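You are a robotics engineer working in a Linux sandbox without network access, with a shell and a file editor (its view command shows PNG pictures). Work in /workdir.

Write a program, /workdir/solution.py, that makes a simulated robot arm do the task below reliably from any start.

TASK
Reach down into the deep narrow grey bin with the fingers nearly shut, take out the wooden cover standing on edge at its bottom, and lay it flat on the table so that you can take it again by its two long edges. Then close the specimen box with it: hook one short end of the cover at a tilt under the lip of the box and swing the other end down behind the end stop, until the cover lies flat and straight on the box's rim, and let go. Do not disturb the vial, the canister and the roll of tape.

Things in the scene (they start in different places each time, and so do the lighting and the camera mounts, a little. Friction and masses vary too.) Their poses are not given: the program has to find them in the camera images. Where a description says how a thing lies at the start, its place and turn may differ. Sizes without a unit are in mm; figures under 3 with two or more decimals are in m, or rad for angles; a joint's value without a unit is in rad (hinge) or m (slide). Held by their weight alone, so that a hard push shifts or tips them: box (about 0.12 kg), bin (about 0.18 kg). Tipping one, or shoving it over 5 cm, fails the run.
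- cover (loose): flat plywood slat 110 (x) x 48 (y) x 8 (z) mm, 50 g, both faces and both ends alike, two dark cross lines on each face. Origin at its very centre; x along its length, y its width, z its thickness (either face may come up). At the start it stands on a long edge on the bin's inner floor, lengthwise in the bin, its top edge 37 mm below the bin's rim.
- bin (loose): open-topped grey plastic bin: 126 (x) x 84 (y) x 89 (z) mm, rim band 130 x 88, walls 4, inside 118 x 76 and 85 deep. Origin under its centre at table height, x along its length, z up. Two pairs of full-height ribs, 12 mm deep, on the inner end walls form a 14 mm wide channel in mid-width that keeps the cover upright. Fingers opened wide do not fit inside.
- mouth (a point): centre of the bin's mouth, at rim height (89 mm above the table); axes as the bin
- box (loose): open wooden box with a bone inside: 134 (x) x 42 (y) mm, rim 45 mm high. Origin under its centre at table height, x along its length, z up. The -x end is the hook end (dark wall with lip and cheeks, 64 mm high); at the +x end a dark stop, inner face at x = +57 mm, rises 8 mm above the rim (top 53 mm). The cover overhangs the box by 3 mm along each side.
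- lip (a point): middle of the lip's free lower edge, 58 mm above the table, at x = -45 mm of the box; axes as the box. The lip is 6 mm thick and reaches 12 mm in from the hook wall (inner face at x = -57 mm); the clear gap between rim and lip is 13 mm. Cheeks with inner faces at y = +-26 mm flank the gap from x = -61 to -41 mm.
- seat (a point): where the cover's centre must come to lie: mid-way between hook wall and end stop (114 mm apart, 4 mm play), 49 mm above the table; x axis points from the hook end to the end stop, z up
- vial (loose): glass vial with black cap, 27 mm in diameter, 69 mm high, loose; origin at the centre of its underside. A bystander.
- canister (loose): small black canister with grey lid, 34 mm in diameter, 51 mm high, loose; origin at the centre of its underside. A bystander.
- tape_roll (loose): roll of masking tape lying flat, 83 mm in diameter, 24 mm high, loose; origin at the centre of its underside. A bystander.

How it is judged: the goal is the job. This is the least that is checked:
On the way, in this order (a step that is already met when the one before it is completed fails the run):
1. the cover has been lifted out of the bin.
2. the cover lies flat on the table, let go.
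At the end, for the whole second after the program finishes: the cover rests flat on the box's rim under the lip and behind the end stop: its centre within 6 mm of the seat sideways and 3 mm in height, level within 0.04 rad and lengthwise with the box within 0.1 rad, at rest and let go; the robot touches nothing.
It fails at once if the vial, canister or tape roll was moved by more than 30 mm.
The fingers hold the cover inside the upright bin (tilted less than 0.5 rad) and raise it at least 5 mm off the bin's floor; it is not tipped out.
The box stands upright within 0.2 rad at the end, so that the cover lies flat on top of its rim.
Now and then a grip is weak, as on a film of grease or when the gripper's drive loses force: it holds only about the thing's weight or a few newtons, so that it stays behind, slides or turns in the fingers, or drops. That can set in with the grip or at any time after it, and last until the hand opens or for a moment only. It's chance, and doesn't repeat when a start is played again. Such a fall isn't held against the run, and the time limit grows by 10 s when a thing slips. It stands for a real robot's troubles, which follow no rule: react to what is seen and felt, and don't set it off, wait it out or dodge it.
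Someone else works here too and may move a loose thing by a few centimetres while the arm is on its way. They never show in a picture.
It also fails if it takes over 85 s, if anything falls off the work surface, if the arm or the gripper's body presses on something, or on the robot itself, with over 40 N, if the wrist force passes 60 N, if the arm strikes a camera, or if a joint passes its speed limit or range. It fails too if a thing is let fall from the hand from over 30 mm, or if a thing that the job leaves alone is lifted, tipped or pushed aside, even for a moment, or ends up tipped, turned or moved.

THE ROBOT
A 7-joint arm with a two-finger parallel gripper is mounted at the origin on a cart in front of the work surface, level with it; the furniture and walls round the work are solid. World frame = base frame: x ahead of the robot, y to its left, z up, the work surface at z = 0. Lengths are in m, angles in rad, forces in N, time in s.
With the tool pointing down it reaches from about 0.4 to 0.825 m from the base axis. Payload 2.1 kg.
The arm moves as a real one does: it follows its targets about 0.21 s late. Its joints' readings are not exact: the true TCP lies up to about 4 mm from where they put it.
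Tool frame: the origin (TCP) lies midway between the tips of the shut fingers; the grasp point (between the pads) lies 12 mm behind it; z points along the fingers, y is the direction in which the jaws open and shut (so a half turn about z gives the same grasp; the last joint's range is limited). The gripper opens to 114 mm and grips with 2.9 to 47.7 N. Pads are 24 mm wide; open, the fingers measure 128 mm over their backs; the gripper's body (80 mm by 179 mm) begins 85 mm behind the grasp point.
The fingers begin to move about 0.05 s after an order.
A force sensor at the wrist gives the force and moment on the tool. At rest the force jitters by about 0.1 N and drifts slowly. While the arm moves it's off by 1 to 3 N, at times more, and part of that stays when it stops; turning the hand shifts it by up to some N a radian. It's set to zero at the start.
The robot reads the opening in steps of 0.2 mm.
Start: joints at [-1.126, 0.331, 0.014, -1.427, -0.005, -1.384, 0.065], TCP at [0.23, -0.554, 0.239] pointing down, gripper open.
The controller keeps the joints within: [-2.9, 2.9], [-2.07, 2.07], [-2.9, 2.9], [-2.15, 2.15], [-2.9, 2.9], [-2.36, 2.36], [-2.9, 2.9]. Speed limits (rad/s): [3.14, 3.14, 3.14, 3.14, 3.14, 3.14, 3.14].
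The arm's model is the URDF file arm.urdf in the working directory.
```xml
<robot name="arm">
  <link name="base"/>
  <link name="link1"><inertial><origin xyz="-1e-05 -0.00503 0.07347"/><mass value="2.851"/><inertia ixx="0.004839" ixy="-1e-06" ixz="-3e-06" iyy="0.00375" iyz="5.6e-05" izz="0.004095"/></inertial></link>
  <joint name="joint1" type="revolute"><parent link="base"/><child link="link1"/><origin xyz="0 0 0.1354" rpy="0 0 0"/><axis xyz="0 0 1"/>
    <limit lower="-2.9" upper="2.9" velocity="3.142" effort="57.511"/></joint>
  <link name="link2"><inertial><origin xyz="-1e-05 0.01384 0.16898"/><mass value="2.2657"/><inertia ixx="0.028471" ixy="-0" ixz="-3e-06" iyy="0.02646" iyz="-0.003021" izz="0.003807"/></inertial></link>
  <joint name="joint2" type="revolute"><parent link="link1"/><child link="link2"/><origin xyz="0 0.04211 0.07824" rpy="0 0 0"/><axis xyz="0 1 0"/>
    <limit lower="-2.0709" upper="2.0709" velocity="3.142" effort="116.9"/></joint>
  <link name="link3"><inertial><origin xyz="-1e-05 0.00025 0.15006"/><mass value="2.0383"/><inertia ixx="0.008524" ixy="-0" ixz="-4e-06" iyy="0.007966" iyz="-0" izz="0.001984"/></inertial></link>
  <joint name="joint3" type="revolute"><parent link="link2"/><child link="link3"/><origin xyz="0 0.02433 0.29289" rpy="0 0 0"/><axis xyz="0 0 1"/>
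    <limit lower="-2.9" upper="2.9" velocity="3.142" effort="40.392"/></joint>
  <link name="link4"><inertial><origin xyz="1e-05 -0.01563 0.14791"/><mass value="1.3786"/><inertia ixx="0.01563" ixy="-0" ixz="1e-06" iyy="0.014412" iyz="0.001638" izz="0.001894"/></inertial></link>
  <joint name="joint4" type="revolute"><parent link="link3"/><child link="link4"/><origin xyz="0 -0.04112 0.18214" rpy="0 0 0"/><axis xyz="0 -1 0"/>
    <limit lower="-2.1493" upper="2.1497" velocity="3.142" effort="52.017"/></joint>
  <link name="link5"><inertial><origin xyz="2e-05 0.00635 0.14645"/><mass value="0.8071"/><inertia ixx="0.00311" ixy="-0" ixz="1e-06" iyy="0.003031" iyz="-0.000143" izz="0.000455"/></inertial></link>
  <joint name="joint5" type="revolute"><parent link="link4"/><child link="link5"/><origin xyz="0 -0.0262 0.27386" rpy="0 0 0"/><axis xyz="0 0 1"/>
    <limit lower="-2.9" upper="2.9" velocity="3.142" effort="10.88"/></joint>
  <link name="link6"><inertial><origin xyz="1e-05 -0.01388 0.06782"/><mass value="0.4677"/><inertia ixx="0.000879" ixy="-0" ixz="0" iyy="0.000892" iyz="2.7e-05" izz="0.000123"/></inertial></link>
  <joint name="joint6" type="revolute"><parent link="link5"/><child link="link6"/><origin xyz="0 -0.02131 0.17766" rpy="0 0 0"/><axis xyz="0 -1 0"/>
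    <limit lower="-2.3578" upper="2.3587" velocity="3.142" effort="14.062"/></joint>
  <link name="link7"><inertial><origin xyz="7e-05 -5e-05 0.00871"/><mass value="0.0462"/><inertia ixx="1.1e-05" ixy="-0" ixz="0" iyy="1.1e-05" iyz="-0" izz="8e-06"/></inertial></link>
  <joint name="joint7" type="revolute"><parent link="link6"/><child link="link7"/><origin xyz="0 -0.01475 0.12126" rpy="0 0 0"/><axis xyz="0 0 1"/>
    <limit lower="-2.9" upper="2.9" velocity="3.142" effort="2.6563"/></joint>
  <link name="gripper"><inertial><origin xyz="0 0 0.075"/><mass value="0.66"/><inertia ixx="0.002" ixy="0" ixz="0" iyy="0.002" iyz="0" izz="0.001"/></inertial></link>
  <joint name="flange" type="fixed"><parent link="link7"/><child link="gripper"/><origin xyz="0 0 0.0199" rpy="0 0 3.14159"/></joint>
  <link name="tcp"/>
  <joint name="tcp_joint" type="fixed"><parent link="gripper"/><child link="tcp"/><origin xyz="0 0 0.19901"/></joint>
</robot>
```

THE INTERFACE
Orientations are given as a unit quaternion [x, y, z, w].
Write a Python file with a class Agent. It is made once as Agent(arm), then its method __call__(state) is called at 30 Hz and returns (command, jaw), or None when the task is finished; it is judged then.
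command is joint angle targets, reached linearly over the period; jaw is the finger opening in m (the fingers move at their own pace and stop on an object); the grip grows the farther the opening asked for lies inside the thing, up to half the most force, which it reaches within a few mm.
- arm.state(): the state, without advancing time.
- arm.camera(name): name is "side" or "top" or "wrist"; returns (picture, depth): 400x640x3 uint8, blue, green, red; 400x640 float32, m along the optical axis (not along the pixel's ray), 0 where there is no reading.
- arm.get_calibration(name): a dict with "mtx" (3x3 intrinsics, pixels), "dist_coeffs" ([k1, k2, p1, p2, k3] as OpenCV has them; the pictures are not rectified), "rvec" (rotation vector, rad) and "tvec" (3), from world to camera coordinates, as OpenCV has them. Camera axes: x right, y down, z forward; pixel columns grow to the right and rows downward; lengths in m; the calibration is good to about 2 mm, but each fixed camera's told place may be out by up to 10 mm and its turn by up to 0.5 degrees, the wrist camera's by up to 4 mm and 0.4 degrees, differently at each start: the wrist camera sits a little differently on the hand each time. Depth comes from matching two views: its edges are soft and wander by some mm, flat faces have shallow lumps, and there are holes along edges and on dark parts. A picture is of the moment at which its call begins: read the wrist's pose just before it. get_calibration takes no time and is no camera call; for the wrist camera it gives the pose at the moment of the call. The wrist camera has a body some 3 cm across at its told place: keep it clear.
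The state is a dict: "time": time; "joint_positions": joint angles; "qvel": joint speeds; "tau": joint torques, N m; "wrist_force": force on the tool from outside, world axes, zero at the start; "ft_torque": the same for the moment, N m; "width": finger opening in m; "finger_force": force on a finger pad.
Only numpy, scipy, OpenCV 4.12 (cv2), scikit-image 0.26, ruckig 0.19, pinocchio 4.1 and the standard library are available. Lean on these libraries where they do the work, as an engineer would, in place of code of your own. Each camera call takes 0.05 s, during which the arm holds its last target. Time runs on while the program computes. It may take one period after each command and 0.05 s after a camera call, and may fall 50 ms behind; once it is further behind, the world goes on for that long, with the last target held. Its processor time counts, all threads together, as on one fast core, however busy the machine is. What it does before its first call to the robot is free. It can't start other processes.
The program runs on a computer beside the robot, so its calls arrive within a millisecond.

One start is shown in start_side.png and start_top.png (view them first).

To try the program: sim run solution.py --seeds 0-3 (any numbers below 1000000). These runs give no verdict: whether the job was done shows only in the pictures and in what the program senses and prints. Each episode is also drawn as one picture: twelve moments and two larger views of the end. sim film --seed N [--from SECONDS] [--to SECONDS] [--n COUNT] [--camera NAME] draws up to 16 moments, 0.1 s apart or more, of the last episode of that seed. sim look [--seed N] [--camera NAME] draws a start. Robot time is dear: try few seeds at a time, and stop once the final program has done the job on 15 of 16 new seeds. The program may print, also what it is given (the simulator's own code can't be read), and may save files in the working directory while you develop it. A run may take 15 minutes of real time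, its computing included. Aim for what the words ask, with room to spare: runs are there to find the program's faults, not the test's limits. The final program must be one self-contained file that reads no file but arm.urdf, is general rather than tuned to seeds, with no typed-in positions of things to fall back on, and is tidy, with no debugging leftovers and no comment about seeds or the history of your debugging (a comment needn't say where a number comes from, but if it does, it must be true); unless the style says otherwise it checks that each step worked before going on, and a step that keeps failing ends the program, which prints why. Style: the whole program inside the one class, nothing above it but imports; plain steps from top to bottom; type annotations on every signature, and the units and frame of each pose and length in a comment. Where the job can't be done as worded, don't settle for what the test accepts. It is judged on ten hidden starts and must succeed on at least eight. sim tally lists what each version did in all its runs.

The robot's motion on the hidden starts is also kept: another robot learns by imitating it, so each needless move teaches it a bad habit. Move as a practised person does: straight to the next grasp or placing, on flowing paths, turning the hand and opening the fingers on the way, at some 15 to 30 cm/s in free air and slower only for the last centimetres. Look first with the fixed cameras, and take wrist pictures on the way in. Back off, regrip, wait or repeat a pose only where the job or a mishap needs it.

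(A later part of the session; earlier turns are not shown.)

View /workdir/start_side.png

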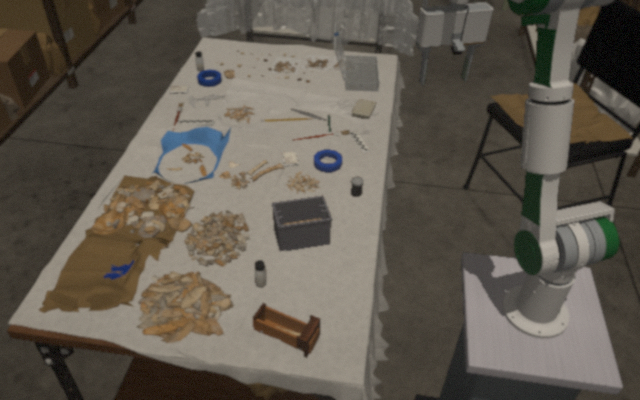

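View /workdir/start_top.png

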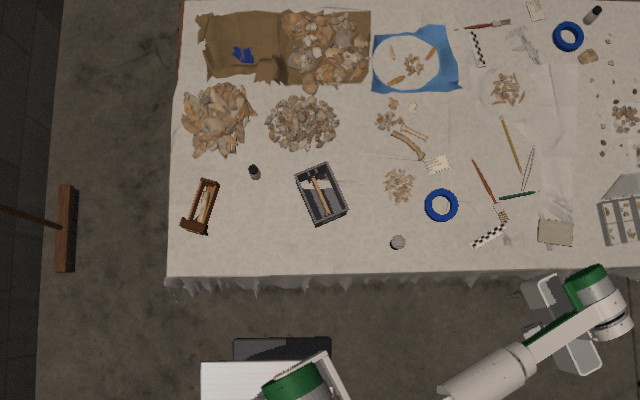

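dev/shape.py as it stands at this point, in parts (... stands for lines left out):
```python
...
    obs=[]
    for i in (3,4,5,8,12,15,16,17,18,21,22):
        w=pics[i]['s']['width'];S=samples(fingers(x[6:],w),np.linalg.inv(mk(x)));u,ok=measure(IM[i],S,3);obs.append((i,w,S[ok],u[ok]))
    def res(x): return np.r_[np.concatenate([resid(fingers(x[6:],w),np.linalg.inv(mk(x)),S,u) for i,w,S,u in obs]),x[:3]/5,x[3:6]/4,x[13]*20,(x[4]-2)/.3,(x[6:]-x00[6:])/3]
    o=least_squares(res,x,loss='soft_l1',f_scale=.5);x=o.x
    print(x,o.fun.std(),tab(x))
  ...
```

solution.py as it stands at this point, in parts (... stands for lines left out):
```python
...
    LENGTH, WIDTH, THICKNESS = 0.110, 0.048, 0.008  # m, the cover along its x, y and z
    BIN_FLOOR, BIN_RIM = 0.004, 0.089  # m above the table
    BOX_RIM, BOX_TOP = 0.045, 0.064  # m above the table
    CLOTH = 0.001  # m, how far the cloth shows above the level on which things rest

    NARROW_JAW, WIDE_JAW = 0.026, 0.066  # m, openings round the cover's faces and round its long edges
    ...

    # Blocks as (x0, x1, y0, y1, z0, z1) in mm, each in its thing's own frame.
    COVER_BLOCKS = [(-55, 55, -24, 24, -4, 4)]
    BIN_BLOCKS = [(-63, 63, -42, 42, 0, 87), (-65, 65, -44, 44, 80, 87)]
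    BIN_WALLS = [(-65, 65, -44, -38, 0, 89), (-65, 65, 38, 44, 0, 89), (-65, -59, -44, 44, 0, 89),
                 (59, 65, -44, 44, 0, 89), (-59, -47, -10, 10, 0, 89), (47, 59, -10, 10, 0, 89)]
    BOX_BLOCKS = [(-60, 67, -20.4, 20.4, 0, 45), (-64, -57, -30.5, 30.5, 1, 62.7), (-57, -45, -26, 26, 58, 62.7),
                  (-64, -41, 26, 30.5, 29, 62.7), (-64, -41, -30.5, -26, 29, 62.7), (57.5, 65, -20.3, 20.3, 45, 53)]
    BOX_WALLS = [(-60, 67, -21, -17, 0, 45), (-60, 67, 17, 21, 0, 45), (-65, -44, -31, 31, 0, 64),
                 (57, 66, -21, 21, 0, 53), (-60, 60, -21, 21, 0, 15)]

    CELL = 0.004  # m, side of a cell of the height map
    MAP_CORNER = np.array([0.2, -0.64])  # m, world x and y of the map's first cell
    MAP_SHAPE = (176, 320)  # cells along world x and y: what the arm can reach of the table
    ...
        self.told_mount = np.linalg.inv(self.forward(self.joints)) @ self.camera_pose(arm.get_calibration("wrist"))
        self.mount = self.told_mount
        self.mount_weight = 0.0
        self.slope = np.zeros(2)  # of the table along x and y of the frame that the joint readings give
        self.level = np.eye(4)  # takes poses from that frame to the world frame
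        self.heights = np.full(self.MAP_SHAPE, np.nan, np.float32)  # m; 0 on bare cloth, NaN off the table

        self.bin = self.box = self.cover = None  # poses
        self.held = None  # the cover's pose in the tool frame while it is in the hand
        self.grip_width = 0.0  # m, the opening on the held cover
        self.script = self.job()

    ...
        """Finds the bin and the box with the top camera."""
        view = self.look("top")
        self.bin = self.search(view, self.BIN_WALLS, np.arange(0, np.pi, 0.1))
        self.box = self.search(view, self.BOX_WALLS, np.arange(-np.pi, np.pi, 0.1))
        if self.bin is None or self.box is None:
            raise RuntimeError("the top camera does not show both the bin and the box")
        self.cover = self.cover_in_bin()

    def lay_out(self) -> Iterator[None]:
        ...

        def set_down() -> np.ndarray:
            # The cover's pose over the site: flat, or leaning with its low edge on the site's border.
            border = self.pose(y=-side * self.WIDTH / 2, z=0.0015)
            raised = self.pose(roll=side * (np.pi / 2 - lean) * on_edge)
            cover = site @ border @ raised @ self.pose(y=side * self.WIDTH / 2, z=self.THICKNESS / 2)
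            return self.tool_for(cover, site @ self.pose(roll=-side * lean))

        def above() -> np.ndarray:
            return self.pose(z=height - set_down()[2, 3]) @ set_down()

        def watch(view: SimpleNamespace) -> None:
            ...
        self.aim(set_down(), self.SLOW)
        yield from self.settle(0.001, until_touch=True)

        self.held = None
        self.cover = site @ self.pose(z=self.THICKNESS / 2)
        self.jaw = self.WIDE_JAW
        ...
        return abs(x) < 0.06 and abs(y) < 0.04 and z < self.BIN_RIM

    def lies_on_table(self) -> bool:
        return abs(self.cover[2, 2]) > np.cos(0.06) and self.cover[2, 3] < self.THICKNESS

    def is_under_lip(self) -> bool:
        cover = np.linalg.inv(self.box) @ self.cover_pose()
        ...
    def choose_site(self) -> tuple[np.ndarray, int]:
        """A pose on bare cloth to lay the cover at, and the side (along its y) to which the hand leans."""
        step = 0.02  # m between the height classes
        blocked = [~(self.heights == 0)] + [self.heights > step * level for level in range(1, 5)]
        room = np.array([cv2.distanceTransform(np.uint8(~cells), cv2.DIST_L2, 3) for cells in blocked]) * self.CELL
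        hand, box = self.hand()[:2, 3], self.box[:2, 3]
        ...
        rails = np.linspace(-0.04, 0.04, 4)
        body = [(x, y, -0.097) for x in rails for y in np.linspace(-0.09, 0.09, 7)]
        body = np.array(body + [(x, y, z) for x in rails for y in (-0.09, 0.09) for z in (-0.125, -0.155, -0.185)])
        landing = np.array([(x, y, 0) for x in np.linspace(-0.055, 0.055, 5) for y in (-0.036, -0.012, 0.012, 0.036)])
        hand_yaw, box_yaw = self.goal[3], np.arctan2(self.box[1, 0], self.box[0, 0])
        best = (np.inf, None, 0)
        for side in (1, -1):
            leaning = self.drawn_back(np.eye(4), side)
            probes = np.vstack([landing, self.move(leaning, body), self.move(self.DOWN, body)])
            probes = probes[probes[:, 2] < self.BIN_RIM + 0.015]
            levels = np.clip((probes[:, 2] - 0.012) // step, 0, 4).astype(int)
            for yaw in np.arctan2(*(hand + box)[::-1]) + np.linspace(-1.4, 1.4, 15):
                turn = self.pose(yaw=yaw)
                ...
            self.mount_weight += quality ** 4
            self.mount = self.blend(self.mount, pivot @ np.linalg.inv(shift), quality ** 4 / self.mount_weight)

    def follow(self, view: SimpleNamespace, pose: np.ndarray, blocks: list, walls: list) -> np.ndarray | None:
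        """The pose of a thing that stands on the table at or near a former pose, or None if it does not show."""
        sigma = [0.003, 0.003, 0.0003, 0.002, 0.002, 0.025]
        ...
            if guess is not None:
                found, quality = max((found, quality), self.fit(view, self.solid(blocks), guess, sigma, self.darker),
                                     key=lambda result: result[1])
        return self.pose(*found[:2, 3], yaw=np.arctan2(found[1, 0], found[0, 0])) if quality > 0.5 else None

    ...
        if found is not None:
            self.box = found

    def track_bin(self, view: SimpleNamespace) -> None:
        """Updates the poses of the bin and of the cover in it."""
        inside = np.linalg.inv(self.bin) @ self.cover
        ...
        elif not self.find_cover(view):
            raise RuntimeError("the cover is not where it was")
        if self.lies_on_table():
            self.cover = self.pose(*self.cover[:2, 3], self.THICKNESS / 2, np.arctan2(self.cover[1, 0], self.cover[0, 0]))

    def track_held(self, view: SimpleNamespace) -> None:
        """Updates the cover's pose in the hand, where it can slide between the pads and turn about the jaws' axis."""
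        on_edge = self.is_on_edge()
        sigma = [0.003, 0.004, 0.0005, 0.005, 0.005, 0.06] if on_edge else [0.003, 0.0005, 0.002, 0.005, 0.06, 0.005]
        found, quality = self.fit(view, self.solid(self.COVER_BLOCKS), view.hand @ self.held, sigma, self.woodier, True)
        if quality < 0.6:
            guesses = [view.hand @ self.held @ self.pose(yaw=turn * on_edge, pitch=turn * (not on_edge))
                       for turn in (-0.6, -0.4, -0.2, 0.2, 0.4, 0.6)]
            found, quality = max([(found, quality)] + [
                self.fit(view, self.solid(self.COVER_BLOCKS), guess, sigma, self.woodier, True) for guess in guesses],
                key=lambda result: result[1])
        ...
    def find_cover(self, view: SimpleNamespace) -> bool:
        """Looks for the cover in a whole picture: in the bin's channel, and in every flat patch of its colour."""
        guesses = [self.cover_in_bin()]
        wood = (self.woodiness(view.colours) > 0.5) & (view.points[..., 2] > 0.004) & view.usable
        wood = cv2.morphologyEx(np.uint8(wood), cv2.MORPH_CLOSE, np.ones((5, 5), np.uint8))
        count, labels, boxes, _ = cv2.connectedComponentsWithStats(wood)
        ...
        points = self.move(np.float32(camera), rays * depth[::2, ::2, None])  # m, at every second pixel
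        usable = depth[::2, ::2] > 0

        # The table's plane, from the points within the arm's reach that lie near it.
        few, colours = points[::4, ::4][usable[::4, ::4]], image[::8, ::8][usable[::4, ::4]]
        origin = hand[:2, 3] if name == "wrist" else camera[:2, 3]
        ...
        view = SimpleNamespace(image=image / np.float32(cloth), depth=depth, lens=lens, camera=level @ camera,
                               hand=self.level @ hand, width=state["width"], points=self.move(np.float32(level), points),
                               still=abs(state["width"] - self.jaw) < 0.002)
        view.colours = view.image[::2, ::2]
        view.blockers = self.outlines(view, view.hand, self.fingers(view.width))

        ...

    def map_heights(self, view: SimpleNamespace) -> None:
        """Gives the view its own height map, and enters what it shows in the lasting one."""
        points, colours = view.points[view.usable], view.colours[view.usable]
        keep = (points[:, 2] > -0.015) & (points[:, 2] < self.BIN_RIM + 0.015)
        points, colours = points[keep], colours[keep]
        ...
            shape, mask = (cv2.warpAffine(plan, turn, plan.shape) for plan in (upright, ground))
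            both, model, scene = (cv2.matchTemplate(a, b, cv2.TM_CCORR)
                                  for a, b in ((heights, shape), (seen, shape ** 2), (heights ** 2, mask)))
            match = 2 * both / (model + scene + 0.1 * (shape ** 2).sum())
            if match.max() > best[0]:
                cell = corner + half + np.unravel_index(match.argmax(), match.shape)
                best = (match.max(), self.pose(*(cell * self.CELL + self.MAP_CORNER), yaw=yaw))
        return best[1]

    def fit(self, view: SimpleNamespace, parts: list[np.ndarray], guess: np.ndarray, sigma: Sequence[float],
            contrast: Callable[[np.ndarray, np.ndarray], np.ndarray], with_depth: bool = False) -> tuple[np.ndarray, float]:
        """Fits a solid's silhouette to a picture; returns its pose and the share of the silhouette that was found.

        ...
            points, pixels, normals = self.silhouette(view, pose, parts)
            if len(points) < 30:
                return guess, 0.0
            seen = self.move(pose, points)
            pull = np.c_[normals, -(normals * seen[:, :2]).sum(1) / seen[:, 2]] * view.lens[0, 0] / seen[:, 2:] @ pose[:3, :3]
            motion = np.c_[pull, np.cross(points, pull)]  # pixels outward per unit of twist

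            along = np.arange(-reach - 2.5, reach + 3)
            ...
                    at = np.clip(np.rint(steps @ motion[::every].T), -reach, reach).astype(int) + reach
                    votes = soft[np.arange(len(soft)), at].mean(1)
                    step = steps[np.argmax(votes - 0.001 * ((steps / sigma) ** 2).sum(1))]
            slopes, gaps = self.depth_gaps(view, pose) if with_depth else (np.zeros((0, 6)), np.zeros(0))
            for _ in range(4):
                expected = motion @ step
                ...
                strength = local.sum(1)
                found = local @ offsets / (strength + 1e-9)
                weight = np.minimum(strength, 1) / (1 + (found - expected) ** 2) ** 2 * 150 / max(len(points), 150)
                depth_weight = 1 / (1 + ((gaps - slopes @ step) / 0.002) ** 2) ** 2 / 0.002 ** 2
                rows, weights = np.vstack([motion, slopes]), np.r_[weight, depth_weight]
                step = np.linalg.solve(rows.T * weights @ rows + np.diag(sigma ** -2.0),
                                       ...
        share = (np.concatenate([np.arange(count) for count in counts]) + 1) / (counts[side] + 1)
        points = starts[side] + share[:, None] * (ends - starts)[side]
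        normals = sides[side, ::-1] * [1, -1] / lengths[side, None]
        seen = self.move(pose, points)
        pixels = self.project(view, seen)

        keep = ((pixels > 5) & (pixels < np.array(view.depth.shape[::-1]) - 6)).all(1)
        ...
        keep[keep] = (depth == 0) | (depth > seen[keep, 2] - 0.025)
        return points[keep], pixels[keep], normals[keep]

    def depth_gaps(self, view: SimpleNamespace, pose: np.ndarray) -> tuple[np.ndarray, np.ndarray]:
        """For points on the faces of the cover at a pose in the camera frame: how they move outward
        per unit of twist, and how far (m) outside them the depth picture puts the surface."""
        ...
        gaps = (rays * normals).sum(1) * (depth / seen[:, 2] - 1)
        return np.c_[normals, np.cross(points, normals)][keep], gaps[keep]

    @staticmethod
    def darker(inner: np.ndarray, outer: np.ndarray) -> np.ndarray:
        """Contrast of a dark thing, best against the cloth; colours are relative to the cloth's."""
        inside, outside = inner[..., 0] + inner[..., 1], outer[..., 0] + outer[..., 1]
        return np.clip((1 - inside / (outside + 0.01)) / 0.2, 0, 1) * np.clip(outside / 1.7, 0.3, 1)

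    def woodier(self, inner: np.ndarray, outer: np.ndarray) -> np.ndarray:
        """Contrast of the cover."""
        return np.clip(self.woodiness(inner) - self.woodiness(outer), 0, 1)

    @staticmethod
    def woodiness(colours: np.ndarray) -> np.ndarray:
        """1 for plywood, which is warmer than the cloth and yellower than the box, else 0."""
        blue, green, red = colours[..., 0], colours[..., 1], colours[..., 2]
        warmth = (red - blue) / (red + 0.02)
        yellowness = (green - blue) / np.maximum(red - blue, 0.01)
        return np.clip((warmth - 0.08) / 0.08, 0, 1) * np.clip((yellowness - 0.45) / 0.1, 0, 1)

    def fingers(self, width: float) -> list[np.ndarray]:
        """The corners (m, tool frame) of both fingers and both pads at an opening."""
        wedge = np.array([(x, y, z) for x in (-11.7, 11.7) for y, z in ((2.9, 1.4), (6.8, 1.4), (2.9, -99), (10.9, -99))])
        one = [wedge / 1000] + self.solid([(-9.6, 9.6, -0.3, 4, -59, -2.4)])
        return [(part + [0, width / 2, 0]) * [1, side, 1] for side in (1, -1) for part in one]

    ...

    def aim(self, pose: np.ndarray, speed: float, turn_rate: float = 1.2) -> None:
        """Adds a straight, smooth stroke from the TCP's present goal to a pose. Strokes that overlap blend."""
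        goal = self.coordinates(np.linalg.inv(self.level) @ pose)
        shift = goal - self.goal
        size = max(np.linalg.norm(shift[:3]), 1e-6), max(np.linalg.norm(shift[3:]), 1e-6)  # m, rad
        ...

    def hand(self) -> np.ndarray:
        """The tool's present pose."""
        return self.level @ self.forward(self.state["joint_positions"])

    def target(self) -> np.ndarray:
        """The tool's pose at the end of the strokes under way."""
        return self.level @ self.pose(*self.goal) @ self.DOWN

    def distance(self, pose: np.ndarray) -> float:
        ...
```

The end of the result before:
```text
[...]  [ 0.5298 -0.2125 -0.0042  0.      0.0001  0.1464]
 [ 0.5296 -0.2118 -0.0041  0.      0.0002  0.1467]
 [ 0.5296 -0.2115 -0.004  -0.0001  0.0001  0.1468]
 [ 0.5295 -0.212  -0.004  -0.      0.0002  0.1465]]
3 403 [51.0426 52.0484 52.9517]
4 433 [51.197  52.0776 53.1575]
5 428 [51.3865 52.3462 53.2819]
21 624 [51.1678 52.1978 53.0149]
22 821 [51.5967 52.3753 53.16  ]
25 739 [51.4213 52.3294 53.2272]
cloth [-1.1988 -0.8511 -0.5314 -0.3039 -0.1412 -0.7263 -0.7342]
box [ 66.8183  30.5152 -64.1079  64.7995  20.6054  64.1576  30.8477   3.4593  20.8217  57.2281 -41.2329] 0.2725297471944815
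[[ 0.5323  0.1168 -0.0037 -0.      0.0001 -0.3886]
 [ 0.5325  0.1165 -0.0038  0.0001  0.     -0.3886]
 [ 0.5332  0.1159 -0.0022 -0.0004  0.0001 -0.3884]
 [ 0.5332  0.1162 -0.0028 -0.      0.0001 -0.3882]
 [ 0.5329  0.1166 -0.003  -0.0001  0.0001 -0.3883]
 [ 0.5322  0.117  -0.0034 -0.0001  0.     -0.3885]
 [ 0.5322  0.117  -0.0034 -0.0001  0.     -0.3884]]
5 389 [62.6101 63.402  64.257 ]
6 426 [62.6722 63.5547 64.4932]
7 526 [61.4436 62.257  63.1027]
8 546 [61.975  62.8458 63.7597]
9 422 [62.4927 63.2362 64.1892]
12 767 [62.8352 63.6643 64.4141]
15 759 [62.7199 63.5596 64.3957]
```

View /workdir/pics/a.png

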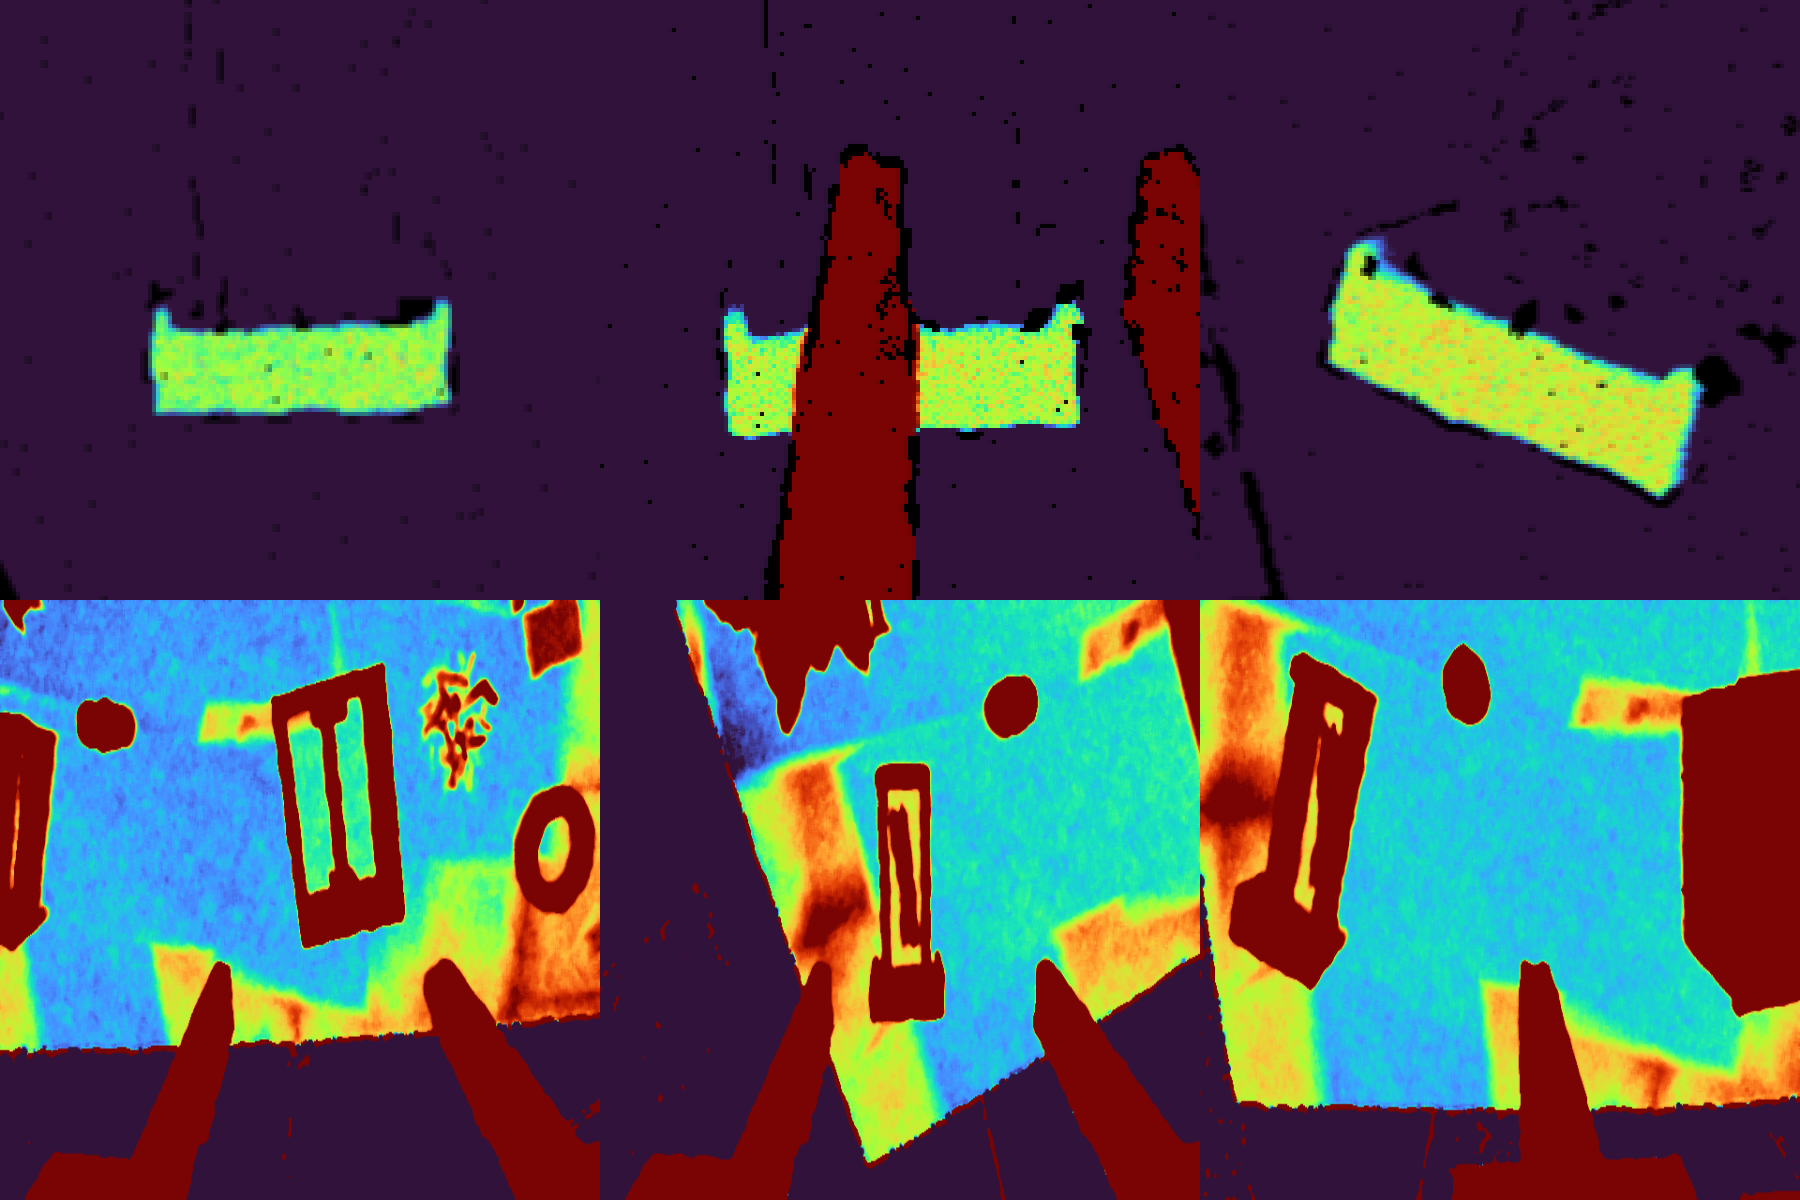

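```bash
cd /workdir; sed -i 's/x\[13\]\*20,(x\[4\]-2)\/.3/(tab(x)[2]-.0012)*20000,(x[4]-2)\/.3/' dev/shape.py; python3 dev/shape.py
cat > dev/p1.py <<'E'
import re
s=open('solution.py').read()
def R(a,b,n=1):
    global s
    assert s.count(a)>=1,a
    s=s.replace(a,b)
R("CLOTH = 0.001  # m, how far the cloth shows above the level on which things rest","CLOTH = 0.003  # m, how far the smooth cloth shows above the level on which things rest")
R("[(-63, 63, -42, 42, 0, 87), (-65, 65, -44, 44, 80, 87)]","[(-63, 63, -42, 42, 3, 89), (-65, 65, -44, 44, 82, 89)]")
R("""[(-60, 67, -20.4, 20.4, 0, 45), (-64, -57, -30.5, 30.5, 1, 62.7), (-57, -45, -26, 26, 58, 62.7),
                  (-64, -41, 26, 30.5, 29, 62.7), (-64, -41, -30.5, -26, 29, 62.7), (57.5, 65, -20.3, 20.3, 45, 53)]""",
"""[(-60, 66.8, -20.8, 20.8, 3, 45), (-64.2, -57, -30.5, 30.5, 3, 64), (-57, -45, -26, 26, 58, 64),
                  (-64.2, -41.2, 26, 30.5, 31, 64), (-64.2, -41.2, -30.5, -26, 31, 64), (57.2, 64.8, -20.6, 20.6, 45, 53)]""")
R("""    CELL = 0.004""","""    # Spots where the depth picture is read, as (x, y, z) in mm and the outward normal, in the same frames.
    COVER_SPOTS = ([(x, y, 4 * side, 0, 0, side) for x in range(-48, 49, 8) for y in range(-16, 17, 8) for side in (1, -1)]
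                   + [(x, 24 * side, 0, 0, side, 0) for x in range(-48, 49, 4) for side in (1, -1)])
    BOX_SPOTS = [(x, y, 64, 0, 0, 1) for x in (-58, -55, -52) for y in range(-24, 25, 4)]

    CELL = 0.004""")
R("""        self.slope = np.zeros(2)  # of the table along x and y of the frame that the joint readings give
        self.level = np.eye(4)  # takes poses from that frame to the world frame
""","""        self.table = 0.0  # m, the table's height near the hand, as the joint readings have it
""")
R("self.coordinates(np.linalg.inv(self.level) @ pose)","self.coordinates(pose)")
R("return self.level @ self.forward","return self.forward")
R("return self.level @ self.pose","return self.pose")
a=s.index("        # The table's plane, from");b=s.index("        view.colours = ")
s=s[:a]+'''        # The plane of the smooth cloth, whose folds and clutter all lie above it.
        few, colours = points[::4, ::4][usable[::4, ::4]], image[::8, ::8][usable[::4, ::4]]
        origin = hand[:2, 3] if name == "wrist" else camera[:2, 3]
        near = (np.linalg.norm(few[:, :2] - origin, axis=1) < (0.25 if name == "wrist" else 0.6)) & (abs(few[:, 2]) < 0.03)
        plane, cloth = np.array([0, 0, self.table + self.CLOTH]), np.percentile(colours, 80, axis=0)
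        if near.sum() > 300:
            few, colours = few[near], colours[near]
            terms = np.c_[few[:, :2] - origin, np.ones(len(few))]
            flat = bright = colours.sum(1) > 0.8 * np.percentile(colours.sum(1), 80)
            for _ in range(8):
                plane = np.linalg.solve(terms[flat].T @ terms[flat] + np.diag([0.1, 0.1, 0]), terms[flat].T @ few[flat, 2])
                misfit = few[:, 2] - terms @ plane
                spread = np.median(-misfit[flat & (misfit < 0)])
                flat = bright & (misfit > -4 * spread) & (misfit < 2 * spread)
            cloth = np.median(colours[flat], axis=0)
            if name == "wrist":
                self.table = plane[2] - self.CLOTH
        pivot = self.pose(*camera[:3, 3]) if name == "top" else self.pose(*origin)
        level = pivot @ self.pose(z=self.CLOTH - plane[2], pitch=plane[0], roll=-plane[1]) @ np.linalg.inv(pivot)

        view = SimpleNamespace(image=image / np.float32(cloth), depth=depth, lens=lens, camera=camera, hand=hand,
                               points=points, levelled=self.move(np.float32(level), points), width=state["width"],
                               still=abs(state["width"] - self.jaw) < 0.002)
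'''+s[b:]
R("points, colours = view.points[view.usable], view.colours[view.usable]","points, colours = view.levelled[view.usable], view.colours[view.usable]")
R("""            match = 2 * both / (model + scene + 0.1 * (shape ** 2).sum())""","""            unseen = (shape ** 2).sum() - model
            match = 2 * both / (model + scene + (1.0 if around is None else 0.3) * unseen)""")
R("""        self.box = self.search(view, self.BOX_WALLS, np.arange(-np.pi, np.pi, 0.1))
        if self.bin is None or self.box is None:
            raise RuntimeError("the top camera does not show both the bin and the box")
""","""        if self.bin is None:
            raise RuntimeError("the top camera does not show the bin")
        rim = self.cells(self.move(self.bin, 1.1 * self.solid(self.BIN_BLOCKS)[1])[:, :2])
        cv2.fillConvexPoly(view.heights, cv2.convexHull(np.int32(rim[:, ::-1])), 0)
        self.box = self.search(view, self.BOX_WALLS, np.arange(-np.pi, np.pi, 0.1))
        if self.box is None:
            raise RuntimeError("the top camera does not show the box")
""")
R("self.pose(*(cell * self.CELL + self.MAP_CORNER), yaw=yaw))","self.pose(*(cell * self.CELL + self.MAP_CORNER), self.table, yaw))")
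# follow
a=s.index("    def follow(self");b=s.index("    def track_bin")
s=s[:a]+'''    def follow(self, view: SimpleNamespace, pose: np.ndarray, blocks: list, walls: list, spots: Sequence = ()) -> np.ndarray:
        """The pose of a thing that stands on the table at or near a former pose, which it keeps if it does not show."""
        sigma = [0.003, 0.003, 0.002, 0.001, 0.001, 0.025]
        fits = [self.fit(view, self.solid(blocks), pose, sigma, self.darker, spots)]
        if fits[0][1] < 0.75:
            guess = self.search(view, walls, self.yaw(pose) + np.arange(-0.5, 0.51, 0.1), around=pose)
            if guess is not None:
                fits.append(self.fit(view, self.solid(blocks), guess, sigma, self.darker, spots))
        found, quality = max(fits, key=lambda result: result[1])
        return self.pose(*found[:3, 3], self.yaw(found)) if quality > 0.5 else pose

    def follow_bin(self, view: SimpleNamespace) -> None:
        self.bin = self.follow(view, self.bin, self.BIN_BLOCKS, self.BIN_WALLS)

    def follow_box(self, view: SimpleNamespace) -> None:
        self.box = self.follow(view, self.box, self.BOX_BLOCKS, self.BOX_WALLS, self.BOX_SPOTS)

'''+s[b:]
R("self.woodier, True)","self.woodier, self.COVER_SPOTS)")
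R("""self.cover = self.pose(*self.cover[:2, 3], self.THICKNESS / 2, np.arctan2(self.cover[1, 0], self.cover[0, 0]))""","self.cover = self.pose(*self.cover[:3, 3], self.yaw(self.cover))")
R("self.cover[2, 3] < self.THICKNESS\n","self.cover[2, 3] < self.table + self.THICKNESS\n")
R("""        return self.fit(view, self.solid(self.COVER_BLOCKS), guess, sigma, self.woodier, self.COVER_SPOTS)
""","""        corners = self.solid(self.COVER_BLOCKS)[0]
        if abs(guess[2, 2]) > 0.99 and guess[2, 3] < self.table + 0.01:
            corners[corners[:, 2] * guess[2, 2] < 0, 2] = 0  # the cloth hides the lower half
        return self.fit(view, [corners], guess, sigma, self.woodier, self.COVER_SPOTS)
""")
R(" & (view.points[..., 2] > 0.004) & view.usable"," & (view.points[..., 2] > -0.01) & view.usable")
R("with_depth: bool = False)","spots: Sequence = ())")
R("self.depth_gaps(view, pose) if with_depth else (np.zeros((0, 6)), np.zeros(0))","self.depth_gaps(view, pose, spots)")
R("/ 0.002) ** 2) ** 2 / 0.002 ** 2","/ 0.003) ** 2) ** 2 / 0.0015 ** 2")
a=s.index("    def depth_gaps");b=s.index("        seen = self.move(pose, points)\n        pixels = self.project(view, seen)\n        keep = ((pixels > 0)")
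s=s[:a]+'''    def depth_gaps(self, view: SimpleNamespace, pose: np.ndarray, spots: Sequence) -> tuple[np.ndarray, np.ndarray]:
        """For the visible spots on a solid at a pose in the camera frame: how they move outward per unit
        of twist, and how far (m) outside them the depth picture puts the surface."""
        spots = np.reshape(spots, (-1, 6))
        points, normals = spots[:, :3] / 1000, spots[:, 3:]
        rays = points - np.linalg.inv(pose)[:3, 3]
'''+s[b:]
R("np.arctan2(self.box[1, 0], self.box[0, 0])","self.yaw(self.box)")
R('''    @staticmethod
    def camera_pose''','''    @staticmethod
    def yaw(pose: np.ndarray) -> float:
        """The heading (rad) of a pose's x axis."""
        return float(np.arctan2(pose[1, 0], pose[0, 0]))

    @staticmethod
    def camera_pose''')
R("border = self.pose(y=-side * self.WIDTH / 2, z=0.0015)","border = self.pose(y=-side * self.WIDTH / 2, z=self.table + 0.0015)")
R("""        self.held = None
        self.cover = site @""","""        site = self.pose(z=self.table) @ site
        self.held = None
        self.cover = site @""")
R("""        landing = np""","""        finger = np.array([(0, 0.04 + 0.03 * share, -0.09 * share) for share in np.linspace(0, 1, 5)])
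        body = np.vstack([body, finger, finger * [1, -1, 1]])
        landing = np""")
R("probes = probes[probes[:, 2] < self.BIN_RIM + 0.015]","probes = probes[probes[:, 2] < self.BIN_RIM + 0.02]")
R("(probes[:, 2] - 0.012) // step, 0, 4)","(probes[:, 2] - 0.02) // step, 0, 3)")
R("for level in range(1, 5)]","for level in range(1, 4)]")
R("((2.9, 1.4), (6.8, 1.4), (2.9, -99), (10.9, -99))","((2.9, -1.5), (6.7, -1.5), (2.9, -99), (11.1, -99))")
R("-0.3, 4, -59, -2.4)","-0.3, 4, -60.5, -4.1)")
open('solution.py','w').write(s)
E
python3 dev/p1.py; export OMP_NUM_THREADS=1 OPENBLAS_NUM_THREADS=1; sed -i 's/a.slope)/round(a.table*1000,1))/' dev/off.py; python3 dev/off.py
```

View /workdir/pics/a.png

```text
[  2.4923  -1.1414  -0.3059  -4.2115   2.012    2.7747  11.7493   6.7678  10.569   11.7256   9.6229  -4.1524  -0.2863  -0.6112 -96.3407  12.1811   2.9707] 0.38268020471929914 [-0.0069  0.0014  0.0012]
[  2.4853  -1.1268  -0.3026  -4.2173   2.0093   2.9566  11.6823   6.7936  10.557   11.7258   9.6468  -4.1352  -0.2846  -0.3944 -96.129   12.4203   2.9427] 0.361279005649307 [-0.0069  0.0013  0.0012]
[  2.4659  -1.1171  -0.3048  -4.1372   2.0085   2.9459  11.6521   6.8024  10.5343  11.7405   9.6825  -4.1159  -0.2801  -0.4137 -96.1385  12.4174   2.9462] 0.35682449268336486 [-0.0069  0.0014  0.0012]
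[  2.4978  -1.142   -0.2983  -4.2332   2.0071   2.8633  11.7057   6.7926  10.5601  11.7349   9.656   -4.0999  -0.2773  -0.4662 -96.12    12.4378   2.9642] 0.3555235856774182 [-0.0069  0.0013  0.0012]
[520.  128.    0.    2.7] [ 516.    -152.       0.       0.058] 0.213 0.018 0.027 [(4, 0.88, 7)] [ 0.14 -0.18 -0.13  0.42  1.17  0.82] [536.    -28.      0.      0.977] -1
[ 544.  -208.     0.     0.1] [548.    124.      0.     -0.342] 0.199 0.017 0.026 [(4, 0.72, 7)] [-1.11 -2.28 -1.5   0.04  1.66  1.44] [512.    -52.      0.      1.323] -1
[ 488.  -216.     0.     2.8] [500.    148.      0.     -0.342] 0.2 0.017 0.028 [(4, 0.8, 7)] [ 0.13 -2.92 -2.47 -0.67 -0.88 -1.32] [464.    -52.      0.     -0.869] 1
[516.  204.    0.    3.1] [ 464.    -144.       0.       0.358] 0.203 0.018 0.029 [(4, 0.55, 8)] [ 2.82 -1.57 -1.61  1.56  1.12 -0.03] [524.    -40.      0.      0.261] 1
[ 496.  -200.     0.     2.8] [556.    132.      0.     -0.342] 0.201 0.017 0.028 [(4, 0.86, 7)] [ 0.04  1.59 -4.12 -0.06  0.9   0.3 ] [500.    -40.      0.     -0.665] 1
[548.  192.    0.    2.7] [ 452.    -228.       0.      -0.142] 0.202 0.018 0.03 [(4, 0.89, 7)] [-0.36  2.86 -2.28 -0.63 -0.55 -0.71] [500.      8.      0.     -0.236] -1
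[ 536.  -192.     0.     3.1] [516.    160.      0.     -0.142] 0.2 0.018 0.027 [(4, 0.9, 7)] [-1.   -0.69  0.51  0.38  0.83  0.51] [512.    44.     0.    -0.23] -1
[520.  192.    0.    0.3] [ 512.    -168.       0.      -0.242] 0.199 0.018 0.028 [(4, 0.91, 7)] [ 1.3  -0.16 -0.83  0.73  0.54  0.3 ] [512.    -52.      0.      0.223] 1
1 0.015 [(4, 0.76, 7), (2, 0.0, 1), (2, 1.0, 5), (6, 0.0, 1)] [-1.09 -2.29 -1.33  0.05  1.99  1.49] [ 528.256 -207.083    0.156    0.157] [548.    124.      0.     -0.442] 3.7
2 0.013 [(4, 0.67, 7), (2, 1.0, 5), (6, 0.0, 1)] [-1.08 -2.23 -1.39  0.27  1.91  1.46] [ 529.575 -208.699   -3.362    0.143] [548.    124.      0.     -0.442] 1.8
3 0.014 [(4, 0.51, 7), (2, 1.0, 5), (6, 0.0, 1)] [-1.07 -2.25 -1.36  0.27  1.91  1.45] [ 529.061 -210.585   -2.746    0.146] [548.    124.      0.     -0.442] -0.4
   cover True [(1, 0.87, 7), (1, 0.14, 5), (1, 0.12, 4), (1, 0.93, 5)] [ 1.9465  0.7312 28.769 ]
4 0.013 [(4, 0.69, 6), (2, 1.0, 5), (6, 0.49, 5), (6, 1.0, 7)] [-1.06 -2.29 -1.19  0.34  1.87  1.45] [ 529.21  -211.447   -2.157    0.148] [531.208 118.253  -0.964  -0.388] -2.5
   cover True [(1, 0.98, 4), (1, 0.2, 4), (1, 0.1, 5)] [ 2.3955  0.7832 28.3383]
5 0.014 [(4, 0.82, 7), (2, 1.0, 6), (6, 1.0, 7)] [-1.05 -2.34 -1.17  0.32  1.91  1.62] [ 529.528 -211.942   -2.349    0.149] [531.398 117.968  -1.409  -0.389] -2.8
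   cover True [(1, 0.98, 5), (1, 0.92, 5), (1, 0.93, 5), (1, 0.03, 4), (1, 0.0, 0), (1, 0.04, 4), (1, 0.0, 0)] [ 3.0971  0.7268 28.4319]
6 0.014 [(4, 0.78, 7), (2, 0.97, 5), (6, 1.0, 6)] [-1.07 -2.34 -1.18  0.39  1.99  1.75] [ 529.468 -213.104   -3.051    0.151] [531.974 117.402  -1.813  -0.389] -2.7
7 0.014 [(4, 0.75, 7), (2, 0.88, 4), (6, 1.0, 5)] [-1.06 -2.32 -1.18  0.5   1.98  1.79] [ 530.111 -213.656   -2.993    0.15 ] [532.423 117.175  -1.57   -0.386] -2.7
8 0.013 [(4, 0.7, 7), (2, 0.0, 1), (6, 1.0, 7)] [-1.06 -2.31 -1.16  0.57  1.98  1.8 ] [ 530.111 -213.656   -2.993    0.15 ] [532.663 116.984  -1.694  -0.386] -2.7
9 0.014 [(4, 0.64, 6), (2, 0.0, 1), (6, 0.99, 8)] [-1.06 -2.34 -1.07  0.6   1.98  1.72] [ 530.111 -213.656   -2.993    0.15 ] [532.648 117.088  -1.085  -0.386] -2.5
12 0.015 [(4, 0.79, 6), (2, 0.96, 6), (6, 1.0, 7)] [-1.05 -2.35 -1.06  0.56  1.99  1.68] [ 529.951 -212.185   -2.171    0.153] [531.683 117.642  -1.378  -0.388] -2.5
13 0.015 [(4, 0.64, 5), (2, 0.95, 5), (6, 1.0, 7)] [-1.04 -2.33 -1.08  0.58  1.96  1.65] [ 529.994 -212.039   -2.135    0.154] [531.643 117.643  -1.377  -0.388] -2.4
14 0.014 [(4, 0.82, 6), (2, 0.95, 5), (6, 1.0, 7)] [-1.   -2.29 -1.1   0.53  1.79  1.62] [ 530.034 -211.981   -2.051    0.155] [531.632 117.635  -1.337  -0.388] -2.4
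15 0.014 [(4, 0.78, 6), (2, 0.94, 5), (6, 1.0, 8)] [-1.01 -2.32 -1.05  0.48  1.86  1.6 ] [ 530.026 -211.928   -1.99     0.155] [531.607 117.616  -1.264  -0.388] -2.4
16 0.015 [(4, 0.81, 7), (2, 0.95, 5), (6, 1.0, 7)] [-1.02 -2.33 -1.02  0.43  1.93  1.61] [ 529.99  -211.967   -2.051    0.155] [531.588 117.654  -1.386  -0.388] -2.4
17 0.014 [(4, 0.88, 7), (2, 0.95, 5), (6, 1.0, 7)] [-1.03 -2.33 -1.03  0.47  1.98  1.67] [ 530.009 -211.949   -2.028    0.155] [531.589 117.601  -1.354  -0.388] -2.5
18 0.015 [(4, 0.95, 6), (2, 0.87, 5), (6, 1.0, 7)] [-1.07 -2.41 -0.9   0.35  2.22  1.74] [ 529.84  -212.309   -2.812    0.151] [531.6   117.648  -0.863  -0.387] -2.0
20 0.016 [(4, 0.95, 7), (2, 1.0, 5), (6, 1.0, 7)] [-1.08 -2.46 -0.68  0.26  2.33  1.81] [ 529.775 -212.276   -2.808    0.153] [531.614 117.631  -0.932  -0.386] -2.2
21 0.015 [(4, 0.61, 6), (2, 1.0, 5), (6, 0.0, 1)] [-1.08 -2.47 -0.66  0.25  2.34  1.8 ] [ 528.926 -211.69    -2.963    0.149] [531.614 117.631  -0.932  -0.386] -3.0
   cover True [(1, 0.98, 6)] [ 2.9525  0.6967 28.4018]
22 0.015 [(4, 0.51, 7), (2, 1.0, 6), (6, 0.0, 1), (6, 0.19, 7)] [-1.08 -2.47 -0.65  0.24  2.35  1.79] [ 528.902 -211.629   -2.823    0.15 ] [531.614 117.631  -0.932  -0.386] -2.9
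   cover True [(1, 0.95, 6), (1, 0.16, 6), (1, 0.17, 6), (1, 0.96, 6)] [ 3.2722  0.771  28.5954]
23 0.014 [(4, 0.43, 6), (2, 0.99, 6), (6, 0.0, 1)] [-1.08 -2.47 -0.64  0.24  2.34  1.78] [ 529.297 -212.153   -2.806    0.15 ] [531.614 117.631  -0.932  -0.386] -3.0
25 0.015 [(4, 0.61, 6), (2, 1.0, 6), (6, 0.98, 5)] [-1.08 -2.48 -0.61  0.22  2.34  1.77] [ 529.118 -211.732   -2.91     0.148] [531.53  117.513  -1.476  -0.383] -2.9
26 0.013 [(4, 0.5, 6), (2, 0.0, 1), (6, 1.0, 7)] [-1.09 -2.48 -0.63  0.23  2.33  1.76] [ 529.118 -211.732   -2.91     0.148] [530.491 118.755  -2.555  -0.389] -3.6
```

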